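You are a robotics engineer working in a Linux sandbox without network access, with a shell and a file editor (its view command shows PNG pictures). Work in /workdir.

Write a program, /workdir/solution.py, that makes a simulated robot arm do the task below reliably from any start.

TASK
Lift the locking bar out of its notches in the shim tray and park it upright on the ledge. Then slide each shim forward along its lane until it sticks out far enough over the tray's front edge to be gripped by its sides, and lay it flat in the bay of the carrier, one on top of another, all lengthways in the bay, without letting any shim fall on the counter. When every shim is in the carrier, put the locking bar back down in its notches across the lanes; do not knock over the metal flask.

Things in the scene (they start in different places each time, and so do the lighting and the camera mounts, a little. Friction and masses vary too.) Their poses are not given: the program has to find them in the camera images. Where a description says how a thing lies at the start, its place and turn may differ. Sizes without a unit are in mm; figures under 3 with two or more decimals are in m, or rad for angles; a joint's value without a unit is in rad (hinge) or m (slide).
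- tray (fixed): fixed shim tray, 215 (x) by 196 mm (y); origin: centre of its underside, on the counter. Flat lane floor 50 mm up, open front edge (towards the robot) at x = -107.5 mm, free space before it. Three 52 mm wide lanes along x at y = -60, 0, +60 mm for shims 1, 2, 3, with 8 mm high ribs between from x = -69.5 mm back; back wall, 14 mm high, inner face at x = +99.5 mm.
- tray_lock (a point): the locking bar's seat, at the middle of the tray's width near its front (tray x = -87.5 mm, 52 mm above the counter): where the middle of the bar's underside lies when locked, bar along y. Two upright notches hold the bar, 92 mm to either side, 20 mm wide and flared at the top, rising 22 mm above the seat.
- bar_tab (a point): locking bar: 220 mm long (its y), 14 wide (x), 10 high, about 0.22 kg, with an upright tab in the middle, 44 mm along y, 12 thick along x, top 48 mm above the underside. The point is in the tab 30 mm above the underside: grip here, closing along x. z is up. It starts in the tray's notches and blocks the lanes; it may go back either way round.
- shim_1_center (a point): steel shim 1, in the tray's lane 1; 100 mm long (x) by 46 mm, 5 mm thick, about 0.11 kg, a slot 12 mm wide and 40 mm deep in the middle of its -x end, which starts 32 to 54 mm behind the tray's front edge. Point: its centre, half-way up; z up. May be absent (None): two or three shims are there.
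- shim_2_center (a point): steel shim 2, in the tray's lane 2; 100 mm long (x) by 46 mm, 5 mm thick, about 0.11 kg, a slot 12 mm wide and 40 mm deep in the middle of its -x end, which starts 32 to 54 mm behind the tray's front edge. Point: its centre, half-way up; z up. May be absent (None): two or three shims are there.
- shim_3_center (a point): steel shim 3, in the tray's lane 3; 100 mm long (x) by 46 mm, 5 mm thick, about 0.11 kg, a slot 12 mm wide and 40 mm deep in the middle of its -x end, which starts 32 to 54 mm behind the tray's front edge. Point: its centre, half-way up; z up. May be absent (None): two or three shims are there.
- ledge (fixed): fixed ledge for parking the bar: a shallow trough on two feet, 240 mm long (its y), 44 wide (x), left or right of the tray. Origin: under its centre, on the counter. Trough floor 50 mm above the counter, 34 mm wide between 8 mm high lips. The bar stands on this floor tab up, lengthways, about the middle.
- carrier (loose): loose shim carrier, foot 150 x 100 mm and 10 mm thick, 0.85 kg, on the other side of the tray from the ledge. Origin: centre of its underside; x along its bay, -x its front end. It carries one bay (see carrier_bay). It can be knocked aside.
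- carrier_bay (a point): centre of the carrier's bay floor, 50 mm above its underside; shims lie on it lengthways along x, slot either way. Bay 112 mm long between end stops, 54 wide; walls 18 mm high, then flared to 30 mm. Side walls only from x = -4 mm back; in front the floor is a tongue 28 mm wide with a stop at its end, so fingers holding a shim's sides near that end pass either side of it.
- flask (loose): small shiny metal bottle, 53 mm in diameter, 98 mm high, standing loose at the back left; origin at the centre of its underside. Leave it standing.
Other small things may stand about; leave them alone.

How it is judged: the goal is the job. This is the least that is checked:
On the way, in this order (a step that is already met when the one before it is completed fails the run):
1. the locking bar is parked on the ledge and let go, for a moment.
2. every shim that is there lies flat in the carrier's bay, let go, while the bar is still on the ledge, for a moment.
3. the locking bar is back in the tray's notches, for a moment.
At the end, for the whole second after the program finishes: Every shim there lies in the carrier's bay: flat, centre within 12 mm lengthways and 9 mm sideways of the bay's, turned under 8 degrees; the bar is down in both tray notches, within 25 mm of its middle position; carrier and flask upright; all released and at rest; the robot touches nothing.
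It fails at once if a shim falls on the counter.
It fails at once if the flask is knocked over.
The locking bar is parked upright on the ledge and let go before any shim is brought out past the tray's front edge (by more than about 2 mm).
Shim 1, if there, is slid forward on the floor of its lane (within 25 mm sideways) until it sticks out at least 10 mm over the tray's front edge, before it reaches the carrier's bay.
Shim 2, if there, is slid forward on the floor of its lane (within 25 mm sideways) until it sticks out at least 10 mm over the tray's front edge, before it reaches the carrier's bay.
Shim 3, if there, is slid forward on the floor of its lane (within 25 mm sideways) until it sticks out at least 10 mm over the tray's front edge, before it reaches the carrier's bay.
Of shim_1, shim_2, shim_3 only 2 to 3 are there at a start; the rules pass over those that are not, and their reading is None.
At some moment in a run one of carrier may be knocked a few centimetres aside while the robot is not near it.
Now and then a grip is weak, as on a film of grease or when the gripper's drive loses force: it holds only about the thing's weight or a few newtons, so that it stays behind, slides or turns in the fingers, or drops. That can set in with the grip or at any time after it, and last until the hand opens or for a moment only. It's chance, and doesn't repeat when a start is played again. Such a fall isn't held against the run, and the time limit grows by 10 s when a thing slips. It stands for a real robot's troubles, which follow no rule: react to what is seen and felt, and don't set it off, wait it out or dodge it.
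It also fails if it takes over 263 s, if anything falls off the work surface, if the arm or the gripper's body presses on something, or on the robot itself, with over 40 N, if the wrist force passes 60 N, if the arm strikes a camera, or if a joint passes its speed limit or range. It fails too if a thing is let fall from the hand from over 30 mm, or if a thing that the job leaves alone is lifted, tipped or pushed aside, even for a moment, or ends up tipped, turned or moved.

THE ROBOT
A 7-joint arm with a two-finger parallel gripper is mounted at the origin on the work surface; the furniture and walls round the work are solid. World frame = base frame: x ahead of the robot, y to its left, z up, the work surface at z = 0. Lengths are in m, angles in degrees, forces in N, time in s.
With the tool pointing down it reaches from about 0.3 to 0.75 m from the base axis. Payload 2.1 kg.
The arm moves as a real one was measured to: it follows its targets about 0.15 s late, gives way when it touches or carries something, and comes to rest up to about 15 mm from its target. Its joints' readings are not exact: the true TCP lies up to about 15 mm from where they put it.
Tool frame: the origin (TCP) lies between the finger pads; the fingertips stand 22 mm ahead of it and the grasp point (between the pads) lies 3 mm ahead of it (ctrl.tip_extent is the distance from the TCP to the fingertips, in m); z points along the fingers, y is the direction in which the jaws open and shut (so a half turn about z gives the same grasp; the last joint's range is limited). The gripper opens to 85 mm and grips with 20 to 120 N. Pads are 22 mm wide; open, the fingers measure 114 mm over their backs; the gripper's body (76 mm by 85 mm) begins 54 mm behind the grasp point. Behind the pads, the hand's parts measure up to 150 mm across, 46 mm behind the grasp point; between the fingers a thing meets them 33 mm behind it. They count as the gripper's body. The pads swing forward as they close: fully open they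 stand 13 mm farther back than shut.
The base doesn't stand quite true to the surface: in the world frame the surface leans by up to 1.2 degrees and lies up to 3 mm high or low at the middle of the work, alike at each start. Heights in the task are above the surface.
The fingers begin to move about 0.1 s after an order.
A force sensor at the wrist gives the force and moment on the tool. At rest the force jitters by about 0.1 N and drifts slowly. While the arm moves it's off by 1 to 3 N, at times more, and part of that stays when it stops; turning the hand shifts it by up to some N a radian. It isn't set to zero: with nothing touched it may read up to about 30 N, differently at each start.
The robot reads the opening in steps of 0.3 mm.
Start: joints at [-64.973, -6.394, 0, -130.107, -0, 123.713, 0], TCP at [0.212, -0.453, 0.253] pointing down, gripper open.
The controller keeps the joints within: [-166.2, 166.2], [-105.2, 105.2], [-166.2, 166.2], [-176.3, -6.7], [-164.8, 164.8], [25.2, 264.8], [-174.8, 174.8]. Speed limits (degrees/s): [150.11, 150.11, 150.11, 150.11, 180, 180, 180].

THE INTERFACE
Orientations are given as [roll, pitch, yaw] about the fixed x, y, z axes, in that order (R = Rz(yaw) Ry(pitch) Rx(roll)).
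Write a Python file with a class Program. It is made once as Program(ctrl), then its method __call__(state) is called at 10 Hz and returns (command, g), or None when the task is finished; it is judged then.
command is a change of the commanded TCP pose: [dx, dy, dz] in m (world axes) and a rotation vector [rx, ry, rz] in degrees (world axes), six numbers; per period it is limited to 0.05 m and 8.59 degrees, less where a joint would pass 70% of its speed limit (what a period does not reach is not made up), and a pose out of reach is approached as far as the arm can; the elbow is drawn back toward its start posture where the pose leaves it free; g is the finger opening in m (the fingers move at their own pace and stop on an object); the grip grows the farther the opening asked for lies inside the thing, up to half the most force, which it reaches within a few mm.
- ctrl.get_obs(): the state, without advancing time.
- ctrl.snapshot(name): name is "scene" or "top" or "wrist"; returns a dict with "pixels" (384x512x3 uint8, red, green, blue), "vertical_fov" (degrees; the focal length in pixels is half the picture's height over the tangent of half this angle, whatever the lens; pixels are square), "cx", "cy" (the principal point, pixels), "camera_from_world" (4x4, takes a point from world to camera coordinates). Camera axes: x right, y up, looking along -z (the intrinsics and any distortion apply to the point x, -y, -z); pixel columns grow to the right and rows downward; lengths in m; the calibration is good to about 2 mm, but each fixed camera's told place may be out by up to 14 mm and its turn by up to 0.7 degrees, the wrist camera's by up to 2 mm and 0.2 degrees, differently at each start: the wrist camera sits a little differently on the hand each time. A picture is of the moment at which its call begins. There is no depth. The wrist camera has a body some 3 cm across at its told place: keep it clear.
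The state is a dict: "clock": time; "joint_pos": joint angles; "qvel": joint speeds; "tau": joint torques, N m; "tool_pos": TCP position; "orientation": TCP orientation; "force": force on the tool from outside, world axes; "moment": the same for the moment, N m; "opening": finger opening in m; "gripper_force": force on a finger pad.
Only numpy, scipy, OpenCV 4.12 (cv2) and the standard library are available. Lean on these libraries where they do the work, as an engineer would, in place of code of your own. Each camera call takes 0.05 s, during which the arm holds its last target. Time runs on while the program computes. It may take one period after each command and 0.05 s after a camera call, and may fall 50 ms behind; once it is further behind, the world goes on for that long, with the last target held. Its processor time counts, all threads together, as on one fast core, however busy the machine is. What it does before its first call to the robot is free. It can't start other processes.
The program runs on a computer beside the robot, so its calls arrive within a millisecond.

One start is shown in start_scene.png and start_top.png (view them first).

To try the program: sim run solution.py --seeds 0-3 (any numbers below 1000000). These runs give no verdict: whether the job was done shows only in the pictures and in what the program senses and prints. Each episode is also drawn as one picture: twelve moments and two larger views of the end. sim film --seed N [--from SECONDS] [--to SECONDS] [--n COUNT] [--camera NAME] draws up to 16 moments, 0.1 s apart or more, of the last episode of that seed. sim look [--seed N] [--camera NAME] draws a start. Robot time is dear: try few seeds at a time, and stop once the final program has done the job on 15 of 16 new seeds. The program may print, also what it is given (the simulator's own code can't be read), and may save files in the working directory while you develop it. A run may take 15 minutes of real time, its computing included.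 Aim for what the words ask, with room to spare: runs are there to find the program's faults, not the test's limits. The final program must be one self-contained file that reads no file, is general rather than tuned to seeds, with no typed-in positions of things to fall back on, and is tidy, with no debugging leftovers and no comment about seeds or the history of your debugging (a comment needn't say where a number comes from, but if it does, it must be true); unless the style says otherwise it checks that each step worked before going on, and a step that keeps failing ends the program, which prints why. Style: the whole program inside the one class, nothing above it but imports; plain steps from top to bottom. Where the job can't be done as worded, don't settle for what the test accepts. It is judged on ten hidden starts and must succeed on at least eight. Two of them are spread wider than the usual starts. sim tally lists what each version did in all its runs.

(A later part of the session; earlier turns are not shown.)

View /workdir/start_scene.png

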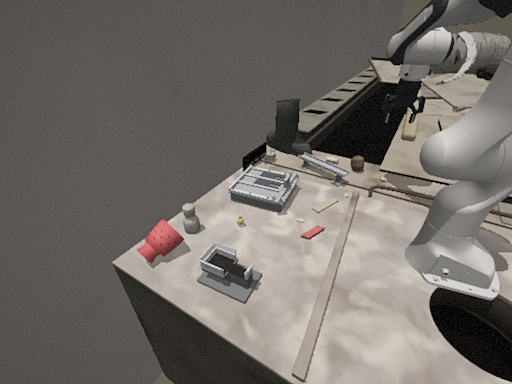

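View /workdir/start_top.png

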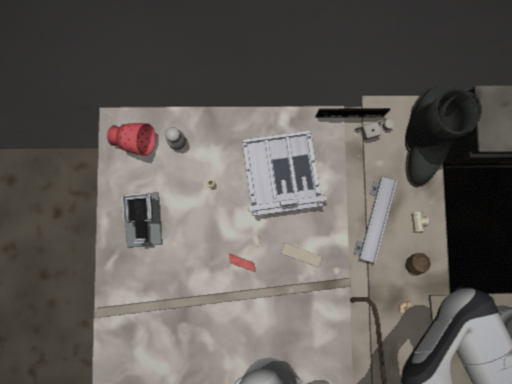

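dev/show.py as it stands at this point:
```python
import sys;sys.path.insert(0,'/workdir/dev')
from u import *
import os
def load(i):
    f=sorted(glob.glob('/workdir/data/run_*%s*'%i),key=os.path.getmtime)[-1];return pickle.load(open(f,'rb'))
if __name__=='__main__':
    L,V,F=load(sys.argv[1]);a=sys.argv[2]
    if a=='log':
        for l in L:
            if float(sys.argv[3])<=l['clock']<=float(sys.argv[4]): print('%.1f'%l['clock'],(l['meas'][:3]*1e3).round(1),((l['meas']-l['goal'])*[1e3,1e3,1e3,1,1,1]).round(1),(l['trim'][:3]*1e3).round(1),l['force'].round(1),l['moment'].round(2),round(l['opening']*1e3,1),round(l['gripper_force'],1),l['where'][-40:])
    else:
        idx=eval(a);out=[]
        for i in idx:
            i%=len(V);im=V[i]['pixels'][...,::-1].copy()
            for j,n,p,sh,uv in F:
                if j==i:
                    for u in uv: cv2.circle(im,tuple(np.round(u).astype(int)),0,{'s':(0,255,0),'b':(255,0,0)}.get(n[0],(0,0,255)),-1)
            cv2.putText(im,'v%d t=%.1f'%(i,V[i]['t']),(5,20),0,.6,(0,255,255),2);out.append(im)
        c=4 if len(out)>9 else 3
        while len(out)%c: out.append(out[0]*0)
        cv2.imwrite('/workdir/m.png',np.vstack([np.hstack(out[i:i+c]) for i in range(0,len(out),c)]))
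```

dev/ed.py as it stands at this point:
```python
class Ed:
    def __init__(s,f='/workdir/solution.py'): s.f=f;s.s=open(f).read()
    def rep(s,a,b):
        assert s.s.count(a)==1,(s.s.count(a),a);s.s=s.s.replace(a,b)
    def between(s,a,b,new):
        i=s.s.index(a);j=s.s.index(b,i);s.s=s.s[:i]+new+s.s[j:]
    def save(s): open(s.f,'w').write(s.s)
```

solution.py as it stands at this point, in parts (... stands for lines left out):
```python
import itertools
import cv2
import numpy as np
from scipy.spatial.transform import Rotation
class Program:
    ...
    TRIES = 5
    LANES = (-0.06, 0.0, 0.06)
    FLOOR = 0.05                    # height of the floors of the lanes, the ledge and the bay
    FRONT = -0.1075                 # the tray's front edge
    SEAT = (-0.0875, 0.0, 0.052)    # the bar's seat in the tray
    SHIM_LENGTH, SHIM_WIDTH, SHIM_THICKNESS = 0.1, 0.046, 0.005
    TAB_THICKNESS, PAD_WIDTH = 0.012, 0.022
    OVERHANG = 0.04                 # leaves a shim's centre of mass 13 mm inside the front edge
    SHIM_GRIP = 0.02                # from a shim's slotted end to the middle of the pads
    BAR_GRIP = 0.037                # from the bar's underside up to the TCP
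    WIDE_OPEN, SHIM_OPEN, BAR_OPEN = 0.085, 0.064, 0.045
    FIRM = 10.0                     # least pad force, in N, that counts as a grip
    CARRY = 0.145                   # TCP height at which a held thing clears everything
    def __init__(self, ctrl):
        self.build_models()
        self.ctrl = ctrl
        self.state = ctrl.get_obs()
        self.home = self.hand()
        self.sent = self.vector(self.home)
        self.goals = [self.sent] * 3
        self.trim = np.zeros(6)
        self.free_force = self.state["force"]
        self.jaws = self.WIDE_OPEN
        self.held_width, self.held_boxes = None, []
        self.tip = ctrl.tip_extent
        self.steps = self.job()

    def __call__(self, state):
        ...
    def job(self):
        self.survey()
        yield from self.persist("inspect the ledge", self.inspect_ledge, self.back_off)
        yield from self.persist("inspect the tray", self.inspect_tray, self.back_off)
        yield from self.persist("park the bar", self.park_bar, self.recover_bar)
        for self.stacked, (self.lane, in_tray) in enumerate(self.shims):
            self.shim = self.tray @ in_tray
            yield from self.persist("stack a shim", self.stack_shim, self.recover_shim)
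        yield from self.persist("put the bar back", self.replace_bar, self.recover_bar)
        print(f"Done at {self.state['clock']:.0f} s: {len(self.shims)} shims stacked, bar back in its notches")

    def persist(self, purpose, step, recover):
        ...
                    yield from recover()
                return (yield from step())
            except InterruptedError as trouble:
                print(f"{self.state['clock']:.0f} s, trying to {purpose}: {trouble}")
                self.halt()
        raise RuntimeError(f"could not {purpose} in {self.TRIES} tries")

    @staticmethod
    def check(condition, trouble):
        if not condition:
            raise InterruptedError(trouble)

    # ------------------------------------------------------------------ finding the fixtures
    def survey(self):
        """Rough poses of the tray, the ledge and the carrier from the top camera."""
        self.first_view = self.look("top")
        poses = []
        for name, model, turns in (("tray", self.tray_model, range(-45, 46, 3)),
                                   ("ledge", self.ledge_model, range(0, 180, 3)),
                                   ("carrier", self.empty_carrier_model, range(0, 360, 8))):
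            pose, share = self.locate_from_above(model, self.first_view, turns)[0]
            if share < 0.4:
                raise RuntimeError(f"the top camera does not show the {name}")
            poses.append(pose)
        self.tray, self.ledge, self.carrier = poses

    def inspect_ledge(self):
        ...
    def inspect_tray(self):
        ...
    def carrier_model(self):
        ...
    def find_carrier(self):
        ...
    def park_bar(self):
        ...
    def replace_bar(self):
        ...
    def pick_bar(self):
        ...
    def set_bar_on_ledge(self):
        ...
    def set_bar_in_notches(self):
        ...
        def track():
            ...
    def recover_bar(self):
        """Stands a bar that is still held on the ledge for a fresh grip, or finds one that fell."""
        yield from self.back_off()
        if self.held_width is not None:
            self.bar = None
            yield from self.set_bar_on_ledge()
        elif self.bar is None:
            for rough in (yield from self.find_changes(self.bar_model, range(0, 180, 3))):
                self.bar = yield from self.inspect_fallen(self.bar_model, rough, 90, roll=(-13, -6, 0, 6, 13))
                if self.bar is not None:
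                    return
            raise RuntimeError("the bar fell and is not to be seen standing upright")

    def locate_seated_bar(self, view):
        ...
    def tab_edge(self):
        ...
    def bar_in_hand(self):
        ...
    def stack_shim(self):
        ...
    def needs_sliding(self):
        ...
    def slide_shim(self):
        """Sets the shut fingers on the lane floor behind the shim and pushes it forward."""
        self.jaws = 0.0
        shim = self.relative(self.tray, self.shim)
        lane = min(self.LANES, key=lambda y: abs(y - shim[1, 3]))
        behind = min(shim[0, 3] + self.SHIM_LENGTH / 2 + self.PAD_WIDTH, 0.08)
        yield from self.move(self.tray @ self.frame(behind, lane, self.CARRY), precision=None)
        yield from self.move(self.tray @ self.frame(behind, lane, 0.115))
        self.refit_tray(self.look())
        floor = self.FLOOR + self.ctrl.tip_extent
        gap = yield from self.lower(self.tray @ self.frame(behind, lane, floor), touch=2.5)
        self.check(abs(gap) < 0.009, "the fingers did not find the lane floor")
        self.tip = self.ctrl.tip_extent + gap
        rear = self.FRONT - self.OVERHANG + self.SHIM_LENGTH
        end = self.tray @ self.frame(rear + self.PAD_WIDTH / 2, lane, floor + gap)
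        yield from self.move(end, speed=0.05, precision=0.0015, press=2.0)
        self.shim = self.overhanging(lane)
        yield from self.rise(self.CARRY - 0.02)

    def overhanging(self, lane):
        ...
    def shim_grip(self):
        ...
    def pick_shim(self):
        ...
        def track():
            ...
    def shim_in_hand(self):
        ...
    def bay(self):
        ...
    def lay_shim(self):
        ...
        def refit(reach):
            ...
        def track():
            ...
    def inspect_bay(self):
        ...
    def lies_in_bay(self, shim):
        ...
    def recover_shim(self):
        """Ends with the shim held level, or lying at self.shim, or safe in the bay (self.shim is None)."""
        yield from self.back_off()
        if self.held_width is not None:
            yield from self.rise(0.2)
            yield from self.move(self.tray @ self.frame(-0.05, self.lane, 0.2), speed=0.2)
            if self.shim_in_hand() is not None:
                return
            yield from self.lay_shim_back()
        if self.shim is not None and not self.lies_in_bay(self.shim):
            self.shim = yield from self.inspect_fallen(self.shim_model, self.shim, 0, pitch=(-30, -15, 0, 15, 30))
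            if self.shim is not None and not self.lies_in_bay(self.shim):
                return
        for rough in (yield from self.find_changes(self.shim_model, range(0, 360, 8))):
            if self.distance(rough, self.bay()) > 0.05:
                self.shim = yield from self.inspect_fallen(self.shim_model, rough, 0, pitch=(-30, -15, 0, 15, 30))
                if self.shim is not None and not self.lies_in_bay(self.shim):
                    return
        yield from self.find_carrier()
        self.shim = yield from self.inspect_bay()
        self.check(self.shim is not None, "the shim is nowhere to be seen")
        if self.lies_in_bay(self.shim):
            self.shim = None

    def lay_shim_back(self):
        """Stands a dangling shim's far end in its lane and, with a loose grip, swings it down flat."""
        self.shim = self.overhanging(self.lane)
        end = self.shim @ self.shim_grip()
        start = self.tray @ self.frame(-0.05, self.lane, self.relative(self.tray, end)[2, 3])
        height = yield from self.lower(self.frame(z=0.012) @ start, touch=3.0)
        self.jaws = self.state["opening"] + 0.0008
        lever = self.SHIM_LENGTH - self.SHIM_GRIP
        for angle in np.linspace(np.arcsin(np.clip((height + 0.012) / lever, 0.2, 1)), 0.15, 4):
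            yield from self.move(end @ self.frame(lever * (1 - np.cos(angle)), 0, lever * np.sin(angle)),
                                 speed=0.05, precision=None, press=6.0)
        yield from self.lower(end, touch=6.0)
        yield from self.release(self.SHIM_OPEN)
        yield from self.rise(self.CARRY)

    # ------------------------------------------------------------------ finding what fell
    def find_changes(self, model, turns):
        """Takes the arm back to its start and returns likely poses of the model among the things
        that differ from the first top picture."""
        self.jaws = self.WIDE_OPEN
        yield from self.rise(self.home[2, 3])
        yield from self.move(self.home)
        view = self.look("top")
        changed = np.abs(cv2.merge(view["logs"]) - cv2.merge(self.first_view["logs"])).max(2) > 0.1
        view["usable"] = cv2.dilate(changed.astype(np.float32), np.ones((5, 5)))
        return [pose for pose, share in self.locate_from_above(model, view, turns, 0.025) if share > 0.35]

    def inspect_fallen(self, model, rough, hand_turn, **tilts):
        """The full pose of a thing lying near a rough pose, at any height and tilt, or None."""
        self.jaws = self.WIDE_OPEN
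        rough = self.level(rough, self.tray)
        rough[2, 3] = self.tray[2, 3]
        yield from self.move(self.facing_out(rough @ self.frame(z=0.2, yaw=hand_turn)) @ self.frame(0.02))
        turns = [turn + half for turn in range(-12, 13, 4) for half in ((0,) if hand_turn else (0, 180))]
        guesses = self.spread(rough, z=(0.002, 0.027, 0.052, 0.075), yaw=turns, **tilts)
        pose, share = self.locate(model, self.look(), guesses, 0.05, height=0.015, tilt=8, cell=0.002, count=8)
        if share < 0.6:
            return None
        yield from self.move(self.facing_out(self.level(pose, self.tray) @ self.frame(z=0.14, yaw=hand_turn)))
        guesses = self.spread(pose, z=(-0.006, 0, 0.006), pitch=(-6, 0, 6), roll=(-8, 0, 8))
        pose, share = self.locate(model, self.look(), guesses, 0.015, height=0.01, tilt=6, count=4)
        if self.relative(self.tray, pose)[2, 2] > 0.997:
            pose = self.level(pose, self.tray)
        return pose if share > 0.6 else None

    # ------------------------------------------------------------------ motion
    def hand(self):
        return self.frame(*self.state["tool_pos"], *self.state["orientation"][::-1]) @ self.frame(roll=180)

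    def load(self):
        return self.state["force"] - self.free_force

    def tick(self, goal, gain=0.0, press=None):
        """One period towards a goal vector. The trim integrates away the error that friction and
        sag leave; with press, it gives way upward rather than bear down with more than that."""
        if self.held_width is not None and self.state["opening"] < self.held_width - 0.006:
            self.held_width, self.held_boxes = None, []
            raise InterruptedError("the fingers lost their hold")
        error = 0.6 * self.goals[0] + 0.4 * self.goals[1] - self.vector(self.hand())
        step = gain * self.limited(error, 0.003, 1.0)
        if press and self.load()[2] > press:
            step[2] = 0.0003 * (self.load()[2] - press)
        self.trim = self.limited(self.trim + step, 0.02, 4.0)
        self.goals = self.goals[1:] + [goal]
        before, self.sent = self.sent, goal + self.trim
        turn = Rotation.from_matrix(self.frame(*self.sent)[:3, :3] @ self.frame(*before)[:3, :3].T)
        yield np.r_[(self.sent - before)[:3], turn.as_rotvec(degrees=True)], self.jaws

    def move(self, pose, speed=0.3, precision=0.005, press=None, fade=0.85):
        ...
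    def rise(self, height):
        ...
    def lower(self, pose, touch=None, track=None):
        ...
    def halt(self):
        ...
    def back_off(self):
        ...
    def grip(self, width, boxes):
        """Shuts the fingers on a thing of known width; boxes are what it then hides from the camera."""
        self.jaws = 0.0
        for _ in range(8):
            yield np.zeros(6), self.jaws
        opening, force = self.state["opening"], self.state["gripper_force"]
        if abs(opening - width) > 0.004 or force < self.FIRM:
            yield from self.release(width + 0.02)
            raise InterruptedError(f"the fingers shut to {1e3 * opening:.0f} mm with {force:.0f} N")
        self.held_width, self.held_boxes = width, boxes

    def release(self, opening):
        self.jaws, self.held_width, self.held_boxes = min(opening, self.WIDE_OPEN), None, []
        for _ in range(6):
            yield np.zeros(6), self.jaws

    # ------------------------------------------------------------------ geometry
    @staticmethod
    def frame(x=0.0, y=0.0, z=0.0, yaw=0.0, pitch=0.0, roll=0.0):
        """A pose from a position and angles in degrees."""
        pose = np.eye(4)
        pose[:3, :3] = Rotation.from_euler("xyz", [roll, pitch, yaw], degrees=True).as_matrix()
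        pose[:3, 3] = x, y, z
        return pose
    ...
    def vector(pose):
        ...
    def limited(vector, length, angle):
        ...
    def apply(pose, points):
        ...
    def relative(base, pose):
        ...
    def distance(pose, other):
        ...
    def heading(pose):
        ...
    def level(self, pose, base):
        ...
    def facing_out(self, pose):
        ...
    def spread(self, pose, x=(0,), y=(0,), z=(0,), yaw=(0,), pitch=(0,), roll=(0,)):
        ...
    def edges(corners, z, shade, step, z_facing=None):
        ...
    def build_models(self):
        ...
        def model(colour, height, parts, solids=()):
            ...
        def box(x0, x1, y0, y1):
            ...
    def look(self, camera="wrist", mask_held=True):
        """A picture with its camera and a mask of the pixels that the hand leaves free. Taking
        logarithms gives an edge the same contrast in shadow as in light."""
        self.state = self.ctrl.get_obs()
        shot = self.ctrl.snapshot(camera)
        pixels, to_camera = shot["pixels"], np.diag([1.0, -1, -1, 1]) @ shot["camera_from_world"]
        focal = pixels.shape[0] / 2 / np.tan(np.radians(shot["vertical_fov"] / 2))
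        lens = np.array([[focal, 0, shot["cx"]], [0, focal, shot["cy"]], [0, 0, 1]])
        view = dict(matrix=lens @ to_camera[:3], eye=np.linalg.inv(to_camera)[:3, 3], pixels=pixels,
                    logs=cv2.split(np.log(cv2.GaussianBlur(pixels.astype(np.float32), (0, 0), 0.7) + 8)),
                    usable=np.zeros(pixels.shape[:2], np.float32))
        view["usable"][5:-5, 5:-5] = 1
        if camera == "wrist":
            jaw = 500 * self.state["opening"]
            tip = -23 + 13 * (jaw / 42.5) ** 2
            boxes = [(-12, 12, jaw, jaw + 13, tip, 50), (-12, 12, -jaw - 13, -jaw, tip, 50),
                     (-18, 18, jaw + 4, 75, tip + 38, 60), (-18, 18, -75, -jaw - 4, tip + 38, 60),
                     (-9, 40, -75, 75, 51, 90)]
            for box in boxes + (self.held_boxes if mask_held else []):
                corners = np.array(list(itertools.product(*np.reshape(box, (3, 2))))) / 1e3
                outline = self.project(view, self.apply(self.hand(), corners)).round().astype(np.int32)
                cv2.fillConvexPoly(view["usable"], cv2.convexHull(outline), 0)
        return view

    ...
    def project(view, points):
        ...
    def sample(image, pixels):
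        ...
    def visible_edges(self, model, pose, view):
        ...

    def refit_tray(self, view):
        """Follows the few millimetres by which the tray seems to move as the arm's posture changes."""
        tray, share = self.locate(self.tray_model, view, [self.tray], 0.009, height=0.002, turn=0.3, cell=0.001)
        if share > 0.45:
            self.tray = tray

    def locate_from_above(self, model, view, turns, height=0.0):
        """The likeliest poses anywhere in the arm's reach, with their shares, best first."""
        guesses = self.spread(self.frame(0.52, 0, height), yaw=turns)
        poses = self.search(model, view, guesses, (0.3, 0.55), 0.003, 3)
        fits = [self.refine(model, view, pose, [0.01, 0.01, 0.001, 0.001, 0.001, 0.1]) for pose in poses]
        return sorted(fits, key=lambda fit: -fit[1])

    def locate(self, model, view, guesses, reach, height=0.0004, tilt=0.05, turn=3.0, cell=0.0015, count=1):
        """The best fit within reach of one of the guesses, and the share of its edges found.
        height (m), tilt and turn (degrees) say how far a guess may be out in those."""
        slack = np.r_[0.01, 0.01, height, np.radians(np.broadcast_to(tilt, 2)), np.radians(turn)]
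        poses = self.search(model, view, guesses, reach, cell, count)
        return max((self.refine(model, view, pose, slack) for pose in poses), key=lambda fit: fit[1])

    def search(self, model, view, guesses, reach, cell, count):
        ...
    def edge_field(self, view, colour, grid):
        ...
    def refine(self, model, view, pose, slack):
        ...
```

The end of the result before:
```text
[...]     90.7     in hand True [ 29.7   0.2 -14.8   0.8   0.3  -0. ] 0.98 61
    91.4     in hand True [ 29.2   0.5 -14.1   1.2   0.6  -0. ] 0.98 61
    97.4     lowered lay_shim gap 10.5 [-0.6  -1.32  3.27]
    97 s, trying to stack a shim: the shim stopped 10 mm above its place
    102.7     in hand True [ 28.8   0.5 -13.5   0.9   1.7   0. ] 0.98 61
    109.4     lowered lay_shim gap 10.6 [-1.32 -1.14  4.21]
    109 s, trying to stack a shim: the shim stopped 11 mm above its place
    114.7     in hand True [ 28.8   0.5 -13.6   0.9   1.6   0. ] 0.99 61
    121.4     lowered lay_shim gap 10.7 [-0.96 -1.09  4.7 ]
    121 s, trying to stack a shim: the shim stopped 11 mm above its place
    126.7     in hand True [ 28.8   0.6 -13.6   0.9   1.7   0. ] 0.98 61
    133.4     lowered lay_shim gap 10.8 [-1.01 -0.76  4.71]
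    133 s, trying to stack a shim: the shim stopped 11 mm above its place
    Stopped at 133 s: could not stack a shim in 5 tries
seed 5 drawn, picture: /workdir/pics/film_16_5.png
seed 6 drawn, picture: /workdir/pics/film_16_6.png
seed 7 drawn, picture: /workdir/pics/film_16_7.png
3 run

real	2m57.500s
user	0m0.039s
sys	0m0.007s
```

```bash
cd /workdir; python3 dev/show.py 19004662120 "[19,20,21,22,23,24]"; cp m.png m1.png;python3 dev/show.py 19004471210 "[41,42,-1]"; cp m.png m2.png; python3 dev/show.py 19004756420 "[23,24,25,26,27,28,29,30,40,41,42,43]"; cp m.png m3.png; python3 -c "
import cv2,numpy as np
cv2.imwrite('m1.png',np.vstack([cv2.imread('m1.png'),cv2.imread('m2.png')]))"
```

View /workdir/m1.png

View /workdir/m3.png

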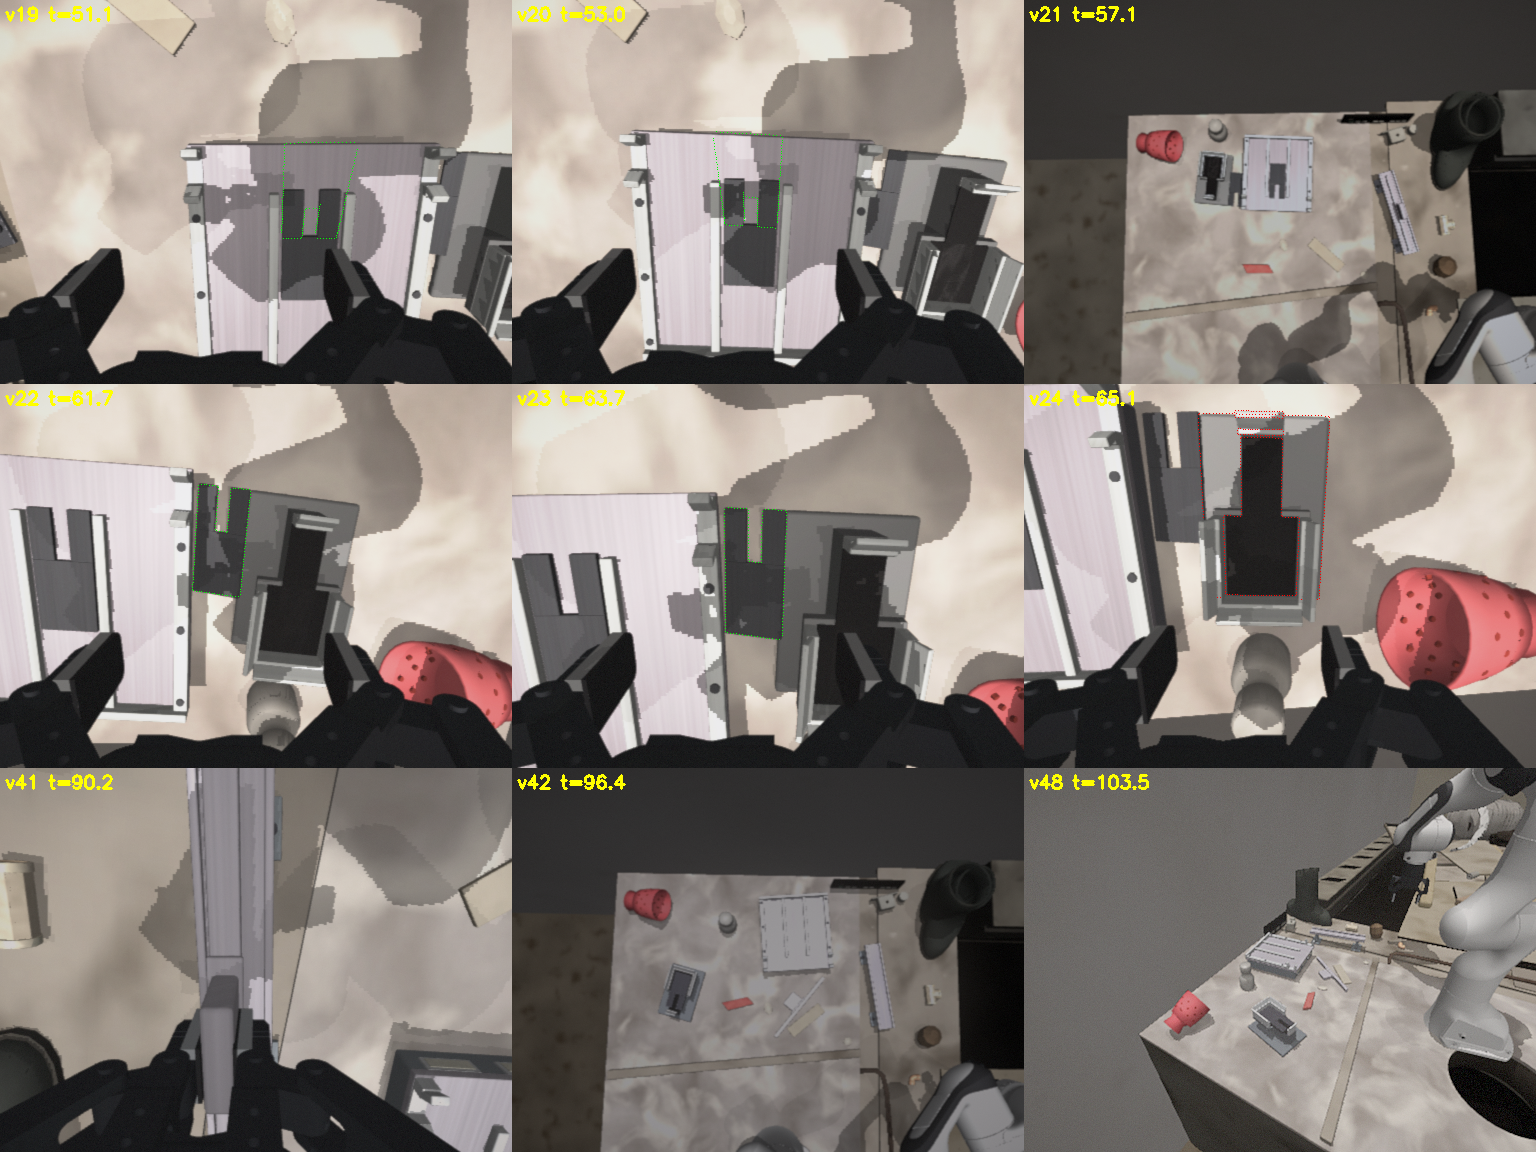

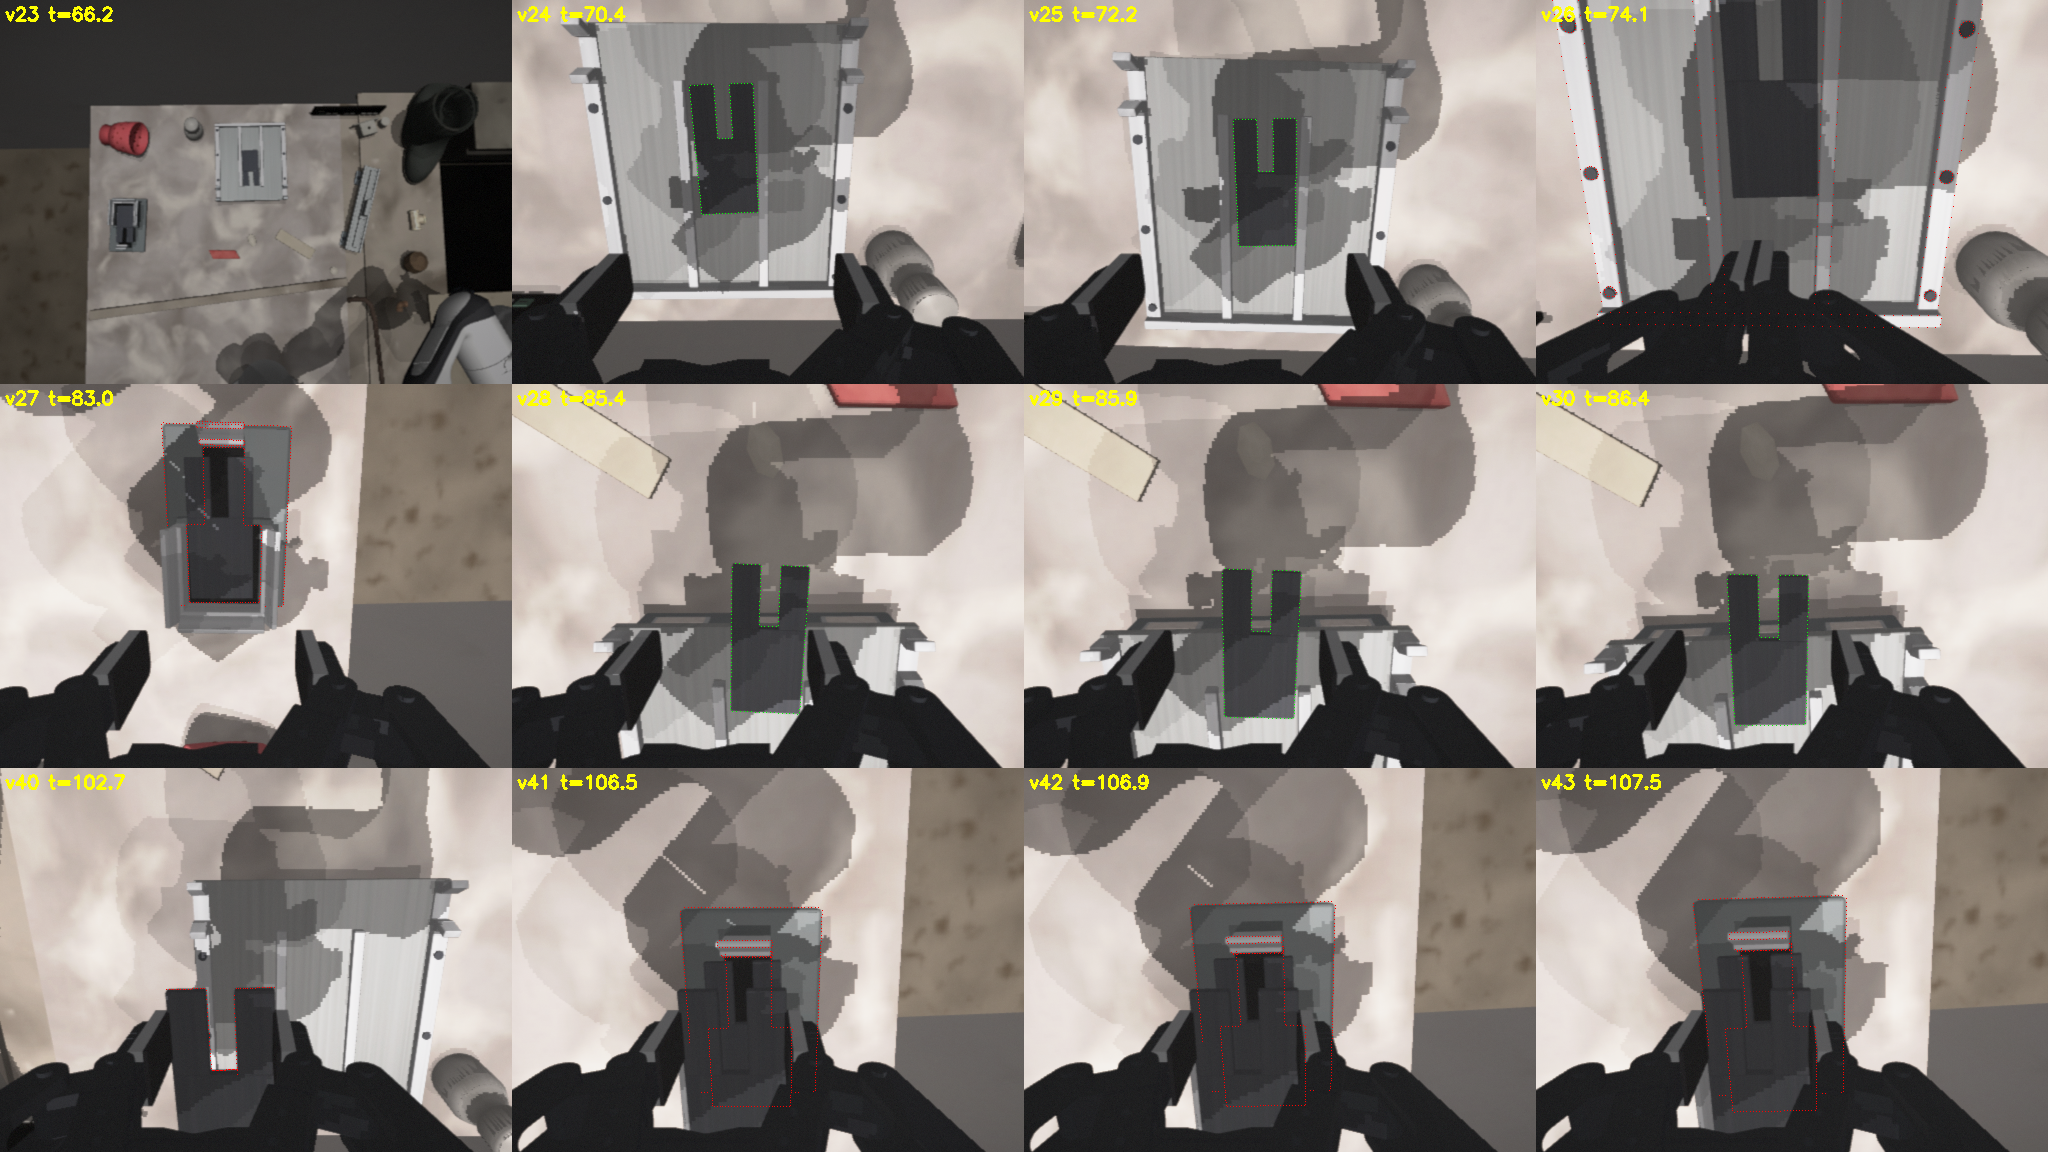

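```bash
cd /workdir; python3 - <<'E'
import sys;sys.path.insert(0,'dev')
from ed import Ed
e=Ed()
e.rep('self.jaws = self.state["opening"] + 0.0008','self.jaws = self.SHIM_WIDTH - 0.0005')
e.between('''            for box in boxes + (self.held_boxes''','''    @staticmethod
    def project''','''            self.mask_out(view, self.hand(), boxes + (self.held_boxes if mask_held else []))
        return view

    def mask_out(self, view, pose, boxes):
        for box in boxes:
            corners = np.array(list(itertools.product(*np.reshape(box, (3, 2))))) / 1e3
            outline = self.project(view, self.apply(pose, corners)).round().astype(np.int32)
            cv2.fillConvexPoly(view["usable"], cv2.convexHull(outline), 0)

''')
e.between('    def locate_from_above','    def locate(self','''    def locate_from_above(self, model, view, middle, reach, turns):
        """The likeliest poses in the top picture, with their shares, best first."""
        poses = self.search(model, view, self.spread(middle, yaw=turns), reach, 0.003, 3)
        fits = [self.refine(model, view, pose, [0.01, 0.01, 0.001, 0.001, 0.001, 0.1]) for pose in poses]
        return sorted(fits, key=lambda fit: -fit[1])

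''')
e.rep('self.locate_from_above(model, self.first_view, turns)[0]','self.locate_from_above(model, self.first_view, self.frame(0.52), (0.3, 0.55), turns)[0]')
e.between('    def find_changes','        if self.relative(self.tray, pose)[2, 2]','''    def find_changes(self, model, turns):
        """Takes the arm back to its start and returns likely poses of the model, near where the
        trouble began, among the things that differ from the first top picture."""
        self.jaws = self.WIDE_OPEN
        yield from self.rise(self.home[2, 3])
        yield from self.move(self.home)
        view = self.look_for_fallen("top")
        change = cv2.blur(cv2.merge(view["logs"]) - cv2.merge(self.first_view["logs"]), (3, 3))
        view["usable"] *= cv2.dilate(np.float32(np.abs(change).max(2) > 0.07), np.ones((5, 5)))
        fits = self.locate_from_above(model, view, self.frame(*self.last_held[:2, 3], 0.02), 0.17, turns)
        return [pose for pose, share in fits if share > 0.35]

    def look_for_fallen(self, camera="wrist"):
        """A picture with the shims that still wait in their lanes masked out."""
        view = self.look(camera)
        for _, in_tray in self.waiting:
            self.mask_out(view, self.tray @ in_tray, [(-54, 54, -26, 26, -3, 3)])
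        return view

    def inspect_fallen(self, model, rough, hand_turn, **tilts):
        """The full pose of a thing lying near a rough pose, at any height and tilt, or None."""
        self.jaws = self.WIDE_OPEN
        rough = self.level(rough, self.tray)
        rough[2, 3] = self.tray[2, 3]
        yield from self.move(self.facing_out(rough @ self.frame(z=0.2, yaw=hand_turn)) @ self.frame(0.02))
        turns = [turn + half for turn in range(-12, 13, 4) for half in ((0,) if hand_turn else (0, 180))]
        guesses = self.spread(rough, z=(0.002, 0.027, 0.052, 0.075), yaw=turns, **tilts)
        pose, share = self.locate(model, self.look_for_fallen(), guesses, 0.05, height=0.015, tilt=8, cell=0.002, count=8)
        if share < 0.6:
            return None
        yield from self.move(self.facing_out(self.level(pose, self.tray) @ self.frame(z=0.14, yaw=hand_turn)))
        guesses = self.spread(pose, z=(-0.006, 0, 0.006), pitch=(-6, 0, 6), roll=(-8, 0, 8))
        pose, share = self.locate(model, self.look_for_fallen(), guesses, 0.015, height=0.01, tilt=6, count=4)
''')
e.rep('''        for self.stacked, (self.lane, in_tray) in enumerate(self.shims):
            self.shim = self.tray @ in_tray
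            yield from self.persist("stack a shim", self.stack_shim, self.recover_shim)
''','''        while self.waiting:
            self.lane, in_tray = self.waiting.pop(0)
            self.shim = self.tray @ in_tray
            yield from self.persist("stack a shim", self.stack_shim, self.recover_shim)
            self.stacked += 1
''')
e.rep('{len(self.shims)} shims','{self.stacked} shims')
e.s=e.s.replace('self.shims','self.waiting')
e.rep('        self.tip = ctrl.tip_extent\n','        self.last_held = self.home\n        self.tip = ctrl.tip_extent\n        self.stacked = 0\n')
e.rep('''        if self.held_width is not None and self.state["opening"] < self.held_width - 0.006:
            self.held_width, self.held_boxes = None, []
            raise InterruptedError("the fingers lost their hold")
''','''        if self.held_width is not None:
            self.last_held = self.hand()
            if self.state["opening"] < self.held_width - 0.006:
                self.held_width, self.held_boxes = None, []
                raise InterruptedError("the fingers lost their hold")
''')
e.rep('''        self.jaws = 0.0
        for _ in range(8):''','''        self.jaws, self.last_held = 0.0, self.hand()
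        for _ in range(8):''')
e.rep('''        if self.shim is not None and not self.lies_in_bay(self.shim):
            self.shim = yield''','''        if self.shim is not None and self.distance(self.shim, self.bay()) > 0.05:
            self.shim = yield''')
e.save()
E
VERB=1 python3 dev/mk.py; time sim run dev/run.py --seeds 8-15 | grep -v "shim_model .* 0\.[23][0-9]*$"
```

```text
seed 8: ran (159.3 s, 2.95 s of it while the program computed)
  peaks (forces smoothed over 0.04 s; joint_speed as a share of its limit): {'wrist_N': 6.75, 'joint_speed': 0.38}
  printed:
    ID 19246235786
    6.5     bar [-0.2 21.4  0.5 -0.2  0.  -0. ] 0.6
    12.8     lowered pick_bar gap 2.2 [ 0.09 -0.12  0.25]
    21.0     lowered set_bar_on_ledge gap 3.2 [-0.    0.07  2.61]
    28.1     lowered slide_shim gap 1.5 [-1.08 -0.19  3.42]
    41.0     lowered pick_shim gap 1.6 [ 0.19  0.08 -0.09]
    49.5     lowered lay_shim gap 3.8 [-1.64 -0.67  3.55]
    52.0     bay [ 0.9 -1.1  1.4 -0.1 -0.   0. ] 0.92
    57.2     lowered slide_shim gap 1.1 [-0.94 -0.68  3.3 ]
    69.3     lowered pick_shim gap 1.6 [-0.46 -0.02  0.07]
    77.0     lowered lay_shim gap 5.8 [-0.85 -0.45  2.76]
    79.4     bay [ 1.5 -1.3  1.8  0.1 -0.   0. ] 0.99
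    84.5     lowered slide_shim gap 1.0 [-1.26  0.07  5.21]
    95.9     lowered pick_shim gap 1.6 [-0.23  0.15 -0.05]
    103.5     lowered lay_shim gap 5.1 [-0.7  -0.33  2.88]
    105.8     bay [ 1.5 -0.8  1.7  0.3 -0.   0. ] 0.98
    112.9     lowered pick_bar gap 2.1 [ 0.58 -0.07  0.23]
    118.9     lowered pick_bar gap 0.1 [-1.28  1.23  8.69]
    120 s, trying to put the bar back: the bar slid in the fingers as it was lifted
    124.9     lowered pick_bar gap 2.1 [-0.24  0.06  0.06]
    134.1     lowered set_bar_in_notches gap -1.2 [-0.72 -0.07  5.06]
    137.8     bar [ 0.7 18.7  0.4 -0.1 -0.  -0. ] 0.77
    138 s, trying to put the bar back: it is not seen in the middle of its notches
    144.0     lowered pick_bar gap 1.5 [-0.05 -0.12  0.49]
    154.0     lowered set_bar_in_notches gap 0.1 [-0.71 -0.1   4.86]
    157.7     bar [ 0.5 -4.1 -0.2 -0.1 -0.   0. ] 0.91
    Done at 158 s: 3 shims stacked, bar back in its notches
seed 9: ran (102.79 s, 2.44 s of it while the program computed)
  peaks (forces smoothed over 0.04 s; joint_speed as a share of its limit): {'wrist_N': 5.04, 'joint_speed': 0.38}
  printed:
    ID 19245879015
    6.2     bar [-0.7 -3.5 -0.  -0.1 -0.  -0. ] 0.64
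    12.6     lowered pick_bar gap 1.6 [ 0.17 -0.06  0.12]
    20.6     lowered set_bar_on_ledge gap 1.2 [-0.46  0.1   3.1 ]
    27.5     lowered slide_shim gap 2.1 [-0.96 -0.56  4.48]
    40.0     lowered pick_shim gap 1.9 [-0.12  0.07  0.3 ]
    44.4 v17 empty_carrier_model [395.6 205.8   1.2  15.1   0.2  -1.1] 0.28
    52.0     lowered lay_shim gap 3.6 [-2.16 -1.13  5.17]
    54.5     bay [ 1.  -1.   0.9 -0.1 -0.   0. ] 0.95
    59.9     lowered slide_shim gap 1.0 [-2.2   0.06  3.75]
    72.1     lowered pick_shim gap 2.2 [-0.19  0.08  0.09]
    79.8     lowered lay_shim gap 2.9 [-1.88 -0.84  5.07]
    82.2     bay [-0.  -1.1  0.9  0.  -0.   0. ] 0.94
    88.8     lowered pick_bar gap 2.2 [0.01 0.08 0.4 ]
    97.6     lowered set_bar_in_notches gap -1.6 [-0.78  0.22  4.88]
    101.3     bar [ 1.3  1.4  0.  -0.1 -0.  -0. ] 0.79
    Done at 101 s: 2 shims stacked, bar back in its notches
seed 10: ran (160.49 s, 21.99 s of it while the program computed)
  peaks (forces smoothed over 0.04 s; joint_speed as a share of its limit): {'wrist_N': 5.75, 'joint_speed': 0.39}
  printed:
    ID 19245907021
    6.4     bar [-0.5 -3.6 -0.1 -0.1 -0.   0. ] 0.78
    12.8     lowered pick_bar gap 1.7 [0.23 0.08 0.38]
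    20.6     lowered set_bar_on_ledge gap 2.0 [-0.26  0.24  2.76]
    27.6     lowered slide_shim gap 3.2 [-0.91  0.43  3.39]
    40.7     lowered pick_shim gap 2.0 [0.17 0.09 0.32]
    50.1     lowered lay_shim gap 2.0 [-1.46 -1.06  3.38]
    52.6     bay [-0.1 -0.4  2.2  0.  -0.   0. ] 1.0
    58.0     lowered slide_shim gap 2.4 [-1.45 -0.08  6.37]
    64.3 v24 loaded_carrier_model [407.5 344.6  -1.1   4.4   0.   -1.4] 0.05
    65.9 v25 loaded_carrier_model [451.5 393.5  -3.7 -33.5  -0.8  -1.1] 0.18
    68.3 v26 loaded_carrier_model [393.2 331.5   2.2  16.5   0.3  -1.4] 0.04
    70.2 v27 loaded_carrier_model [510.3 483.   -5.9   2.4  -0.   -1.4] 0.18
    72.9 v28 loaded_carrier_model [371.4 328.1  -6.    7.8   0.1  -1.4] 0.07
    75.2 v29 loaded_carrier_model [335.9 375.8  -3.5 -33.6  -0.9  -1.1] 0.18
    78.0 v30 loaded_carrier_model [401.4 334.9   2.2  15.5   0.3  -1.4] 0.05
    78 s, trying to stack a shim: the carrier is not in sight
    84.1 v33 loaded_carrier_model [406.3 335.9   2.7  15.2   0.3  -1.4] 0.04
    85.8 v34 loaded_carrier_model [451.4 393.4  -3.7 -33.5  -0.8  -1.1] 0.17
    88.3 v35 loaded_carrier_model [393.6 331.4   3.4  16.5   0.3  -1.4] 0.05
    90.3 v36 loaded_carrier_model [510.3 483.2  -5.8   2.3  -0.   -1.4] 0.17
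    93.2 v37 loaded_carrier_model [371.4 328.1  -5.9   7.7   0.1  -1.4] 0.07
    95.5 v38 loaded_carrier_model [335.7 375.8  -3.4 -33.7  -0.9  -1.1] 0.2
    98.4 v39 loaded_carrier_model [401.9 335.    1.8  15.5   0.3  -1.4] 0.06
    98 s, trying to stack a shim: the carrier is not in sight
    104.7 v42 loaded_carrier_model [406.3 344.1  -1.9   4.1   0.   -1.4] 0.06
    106.4 v43 loaded_carrier_model [451.5 393.8  -3.8 -33.7  -0.9  -1.1] 0.17
    108.8 v44 loaded_carrier_model [393.5 331.4   2.8  16.5   0.3  -1.4] 0.05
    110.8 v45 loaded_carrier_model [398.4 523.9  -5.9  -1.1  -0.1  -1.4] 0.22
    113.5 v46 loaded_carrier_model [371.3 328.5  -5.9   7.5   0.1  -1.4] 0.07
    115.8 v47 loaded_carrier_model [335.7 375.8  -3.5 -33.6  -0.9  -1.1] 0.18
    118.5 v48 loaded_carrier_model [401.9 334.9   1.8  15.6   0.3  -1.4] 0.06
    118 s, trying to stack a shim: the carrier is not in sight
    124.5 v51 loaded_carrier_model [406.8 344.3  -1.5   4.1   0.   -1.4] 0.06
    126.3 v52 loaded_carrier_model [451.  393.4  -3.7 -34.2  -0.9  -1.1] 0.18
    128.9 v53 loaded_carrier_model [393.5 331.4   2.8  16.5   0.3  -1.4] 0.05
    130.8 v54 loaded_carrier_model [510.3 483.2  -5.8   2.3  -0.   -1.4] 0.16
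    133.6 v55 loaded_carrier_model [371.4 328.   -5.9   7.8   0.1  -1.4] 0.06
    135.9 v56 loaded_carrier_model [335.8 375.7  -3.4 -33.5  -0.9  -1.1] 0.19
    138.7 v57 loaded_carrier_model [401.9 335.    1.8  15.6   0.3  -1.4] 0.05
    139 s, trying to stack a shim: the carrier is not in sight
    144.9 v60 loaded_carrier_model [408.4 344.9   2.3   4.3   0.   -1.4] 0.06
    146.6 v61 loaded_carrier_model [306.7 426.9  -3.5   9.3   0.1  -1.4] 0.15
    149.0 v62 loaded_carrier_model [368.1 328.6  -5.8   6.    0.1  -1.4] 0.06
    151.0 v63 loaded_carrier_model [397.  523.8  -5.9  -0.9  -0.1  -1.4] 0.21
    153.8 v64 loaded_carrier_model [371.3 328.4  -6.    7.5   0.1  -1.4] 0.06
    156.1 v65 loaded_carrier_model [335.6 375.8  -3.4 -33.7  -0.9  -1.1] 0.19
    158.8 v66 loaded_carrier_model [401.9 335.    1.8  15.5   0.3  -1.4] 0.06
    159 s, trying to stack a shim: the carrier is not in sight
    Stopped at 159 s: could not stack a shim in 5 tries
seed 11: ran (146.76 s, 5.01 s of it while the program computed)
  peaks (forces smoothed over 0.04 s; joint_speed as a share of its limit): {'wrist_N': 5.53, 'joint_speed': 0.43}
  printed:
    ID 19245880771
    6.1     bar [ 0.2  5.   0.1 -0.   0.   0. ] 0.78
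    12.4     lowered pick_bar gap 1.4 [0.21 0.07 0.17]
    20.5     lowered set_bar_on_ledge gap 1.8 [0.15 0.3  3.86]
    27.6     lowered slide_shim gap 2.2 [-1.4   0.01  4.74]
    41.4     lowered pick_shim gap 1.6 [ 0.15 -0.33 -0.05]
    43 s, trying to stack a shim: the fingers shut to 46 mm with 5 N
    55.5     lowered pick_shim gap 1.5 [ 0.03 -0.01  0.45]
    57 s, trying to stack a shim: the fingers shut to 46 mm with 3 N
    69.9     lowered pick_shim gap 1.5 [ 0.21 -0.31  0.16]
    71 s, trying to stack a shim: the fingers shut to 46 mm with 8 N
    84.0     lowered pick_shim gap 1.5 [-0.24 -0.43 -0.27]
    93.2     lowered lay_shim gap 5.0 [-1.12 -0.89  3.47]
    95.7     bay [ 1.5 -1.1  0.8 -0.5 -0.   0. ] 1.0
    101.2     lowered slide_shim gap 2.3 [-1.72  0.17  5.2 ]
    113.9     lowered pick_shim gap 1.6 [ 0.38 -0.23  0.31]
    122.5     lowered lay_shim gap 4.5 [-0.71 -0.35  2.85]
    124.9     bay [ 1.  -0.3  1.4  0.5 -0.   0. ] 0.97
    132.7     lowered pick_bar gap 2.1 [ 0.11 -0.12  0.07]
    141.5     lowered set_bar_in_notches gap -1.3 [-0.95  0.52  4.19]
    145.2     bar [ 1.3  1.8 -0.  -0.   0.   0. ] 0.88
    Done at 145 s: 2 shims stacked, bar back in its notches
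seed 12: ran (148.95 s, 3.75 s of it while the program computed)
  peaks (forces smoothed over 0.04 s; joint_speed as a share of its limit): {'wrist_N': 5.74, 'joint_speed': 0.38}
  printed:
    ID 19415673896
    6.3     bar [-0.7 -4.  -0.2 -0.1  0.   0. ] 0.94
    12.7     lowered pick_bar gap 1.4 [-0.35  0.4  -0.12]
    20.8     lowered set_bar_on_ledge gap 2.4 [0.17 0.27 3.25]
    27.9     lowered slide_shim gap 0.8 [-1.24 -0.09  3.66]
    42.3     lowered pick_shim gap 1.5 [ 0.01  0.25 -0.04]
    44 s, trying to stack a shim: the fingers shut to 46 mm with 6 N
    56.8     lowered pick_shim gap 2.2 [-0.34 -0.09  0.17]
    66.4     lowered lay_shim gap 3.6 [-1.1  -0.72  3.25]
    68.9     bay [ 0.  -1.3  3.1 -0.8 -0.  -0. ] 0.97
    74.8     lowered slide_shim gap 0.2 [-1.7  -0.1   6.23]
    87.1     lowered pick_shim gap 1.5 [-0.11 -0.12 -0.09]
    95.8     lowered lay_shim gap 6.0 [-0.71 -0.9   3.23]
    98.2     bay [ 0.7 -1.   2.6  0.1 -0.  -0. ] 1.0
    104.0     lowered slide_shim gap 0.1 [-0.97 -0.16  2.76]
    116.4     lowered pick_shim gap 1.5 [ 0.06  0.   -0.19]
    124.7     lowered lay_shim gap 6.1 [-0.51 -0.56  2.82]
    127.0     bay [ 0.8 -0.5  2.2  0.2 -0.  -0. ] 1.0
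    134.8     lowered pick_bar gap 2.1 [-0.01  0.03 -0.04]
    143.7     lowered set_bar_in_notches gap -1.0 [-0.9  -0.03  4.32]
    147.4     bar [ 1.   1.5  0.  -0.1  0.  -0. ] 0.83
    Done at 147 s: 3 shims stacked, bar back in its notches
seed 13: ran (141.94 s, 3.34 s of it while the program computed)
  peaks (forces smoothed over 0.04 s; joint_speed as a share of its limit): {'wrist_N': 5.49, 'joint_speed': 0.37}
  printed:
    ID 19460906328
    6.4     bar [-0.6  7.8  0.1  0.   0.  -0. ] 0.78
    12.8     lowered pick_bar gap 1.6 [-0.25  0.3  -0.34]
    20.8     lowered set_bar_on_ledge gap 1.7 [ 0.15 -0.04  2.51]
    27.9     lowered slide_shim gap 1.1 [-1.03  0.31  4.15]
    40.4     lowered pick_shim gap 1.4 [ 0.16 -0.04  0.42]
    48.7     lowered lay_shim gap 3.7 [-1.85 -1.01  5.46]
    51.2     bay [ 0.9 -1.   0.9 -0.3 -0.   0. ] 0.99
    56.8     lowered slide_shim gap 0.5 [-1.13 -0.09  2.84]
    62.8 v24 loaded_carrier_model [471.6 194.7   5.2  -4.6  -0.3  -1.4] 0.09
    72.6     lowered pick_shim gap 1.7 [ 0.4  -0.18 -0.14]
    80.1     lowered lay_shim gap 4.2 [-1.07 -0.18  3.62]
    82.5     bay [ 0.3 -1.1  1.6 -0.8 -0.  -0. ] 0.71
    88.9     lowered pick_bar gap 2.1 [ 0.1  -0.1  -0.13]
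    95.9     lowered set_bar_in_notches gap 26.1 [-0.38 -1.02  4.29]
    96 s, trying to put the bar back: the bar stopped 26 mm above its seat
    102.5     lowered set_bar_on_ledge gap 0.4 [-0.97  0.96  5.29]
    108.5     lowered pick_bar gap 2.1 [ 0.1   0.05 -0.04]
    115.4     lowered set_bar_in_notches gap 25.4 [-0.26 -1.45  5.17]
    115 s, trying to put the bar back: the bar stopped 25 mm above its seat
    121.9     lowered set_bar_on_ledge gap 0.4 [-2.21  1.17  7.72]
    127.9     lowered pick_bar gap 2.1 [-0.18 -0.17 -0.12]
    136.7     lowered set_bar_in_notches gap -0.8 [-0.59 -0.58  4.44]
    140.4     bar [ 1.   0.3 -0.1 -0.2 -0.  -0. ] 0.78
    Done at 140 s: 2 shims stacked, bar back in its notches
seed 14: ran (142.14 s, 4.69 s of it while the program computed)
  peaks (forces smoothed over 0.04 s; joint_speed as a share of its limit): {'wrist_N': 5.89, 'joint_speed': 0.37}
  printed:
    ID 19465724418
    6.5     bar [-0.6  6.6  0.1 -0.  -0.  -0. ] 0.77
    12.9     lowered pick_bar gap 1.8 [ 0.34  0.33 -0.02]
    20.9     lowered set_bar_on_ledge gap 2.7 [0.37 0.19 3.07]
    27.8     lowered slide_shim gap 1.4 [-2.02 -0.02  4.89]
    34.0 v9 empty_carrier_model [418.8 203.    2.9   5.8   0.1  -1.2] 0.32
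    44.3     lowered pick_shim gap 2.0 [-0.11 -0.09  0.32]
    52.7     lowered lay_shim gap 1.4 [-1.95 -0.53  4.37]
    55.1     bay [ 0.8 -0.9  1.5 -0.2 -0.   0. ] 0.97
    60.6     lowered slide_shim gap 0.9 [-1.42  0.06  3.47]
    72.3     lowered pick_shim gap 2.0 [-0.29 -0.06  0.02]
    80.0     lowered lay_shim gap 3.9 [-1.47 -0.76  4.37]
    82.4     bay [ 0.9 -1.1  1.9 -0.3 -0.  -0. ] 0.85
    87.7     lowered slide_shim gap 0.5 [-2.12 -0.39  4.81]
    99.1     lowered pick_shim gap 2.3 [0.01 0.19 0.25]
    101 s, trying to stack a shim: the fingers shut to 46 mm with 6 N
    111.5     lowered pick_shim gap 1.5 [-0.11  0.56  0.02]
    118.6     lowered lay_shim gap 7.9 [-0.75 -0.06  3.96]
    120.9     bay [ 1.6 -0.5  1.4 -0.3 -0.  -0. ] 0.95
    127.6     lowered pick_bar gap 2.1 [ 0.21 -0.05 -0.07]
    136.9     lowered set_bar_in_notches gap -2.2 [-0.89  0.35  5.35]
    140.6     bar [-0.5  2.5  0.  -0.3 -0.   0. ] 0.8
    Done at 141 s: 3 shims stacked, bar back in its notches
seed 15: ran (144.97 s, 3.57 s of it while the program computed)
  peaks (forces smoothed over 0.04 s; joint_speed as a share of its limit): {'wrist_N': 5.59, 'joint_speed': 0.42}
  printed:
    ID 19492290398
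    6.4     bar [-1.   0.3 -0.  -0.   0.   0. ] 0.79
    12.8     lowered pick_bar gap 1.6 [ 0.31  0.08 -0.03]
    20.7     lowered set_bar_on_ledge gap 1.7 [0.58 0.27 3.22]
    27.8     lowered slide_shim gap 1.0 [-1.09  0.16  3.47]
    41.4     lowered pick_shim gap 1.9 [ 0.18  0.3  -0.14]
    50.4     lowered lay_shim gap 3.1 [-2.25 -1.72  4.84]
    52.9     bay [ 1.2 -0.6  0.8 -0.1 -0.   0. ] 1.0
    58.8     lowered slide_shim gap 0.0 [-0.98  0.18  3.41]
    71.7     lowered pick_shim gap 2.0 [ 0.06  0.33 -0.01]
    73 s, trying to stack a shim: the fingers shut to 46 mm with 7 N
    85.1     lowered pick_shim gap 1.6 [-0.24  0.08  0.38]
    93.2     lowered lay_shim gap 7.0 [-1.47 -0.16  3.41]
    95.6     bay [ 1.6 -0.5  1.4  0.5 -0.   0. ] 0.97
    101.3     lowered slide_shim gap -0.1 [-1.28  0.12  5.24]
    114.0     lowered pick_shim gap 2.1 [-0.14  0.03  0.1 ]
    121.9     lowered lay_shim gap 5.2 [-0.8  -0.42  3.18]
    124.2     bay [ 2.1 -0.7  1.3  0.1 -0.   0. ] 0.99
    131.2     lowered pick_bar gap 2.1 [-0.19  0.28  0.06]
    139.8     lowered set_bar_in_notches gap -1.0 [-0.97  0.15  4.04]
    143.5     bar [ 0.9  1.9 -0.  -0.2 -0.   0. ] 0.73
    Done at 143 s: 3 shims stacked, bar back in its notches
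seed 8 drawn, picture: /workdir/pics/film_24_8.png
seed 9 drawn, picture: /workdir/pics/film_24_9.png
seed 10 drawn, picture: /workdir/pics/film_24_10.png
seed 11 drawn, picture: /workdir/pics/film_24_11.png
seed 12 drawn, picture: /workdir/pics/film_24_12.png
seed 13 drawn, picture: /workdir/pics/film_24_13.png
seed 14 drawn, picture: /workdir/pics/film_24_14.png
seed 15 drawn, picture: /workdir/pics/film_24_15.png
8 run

real	7m58.174s
user	0m0.023s
sys	0m0.025s
```

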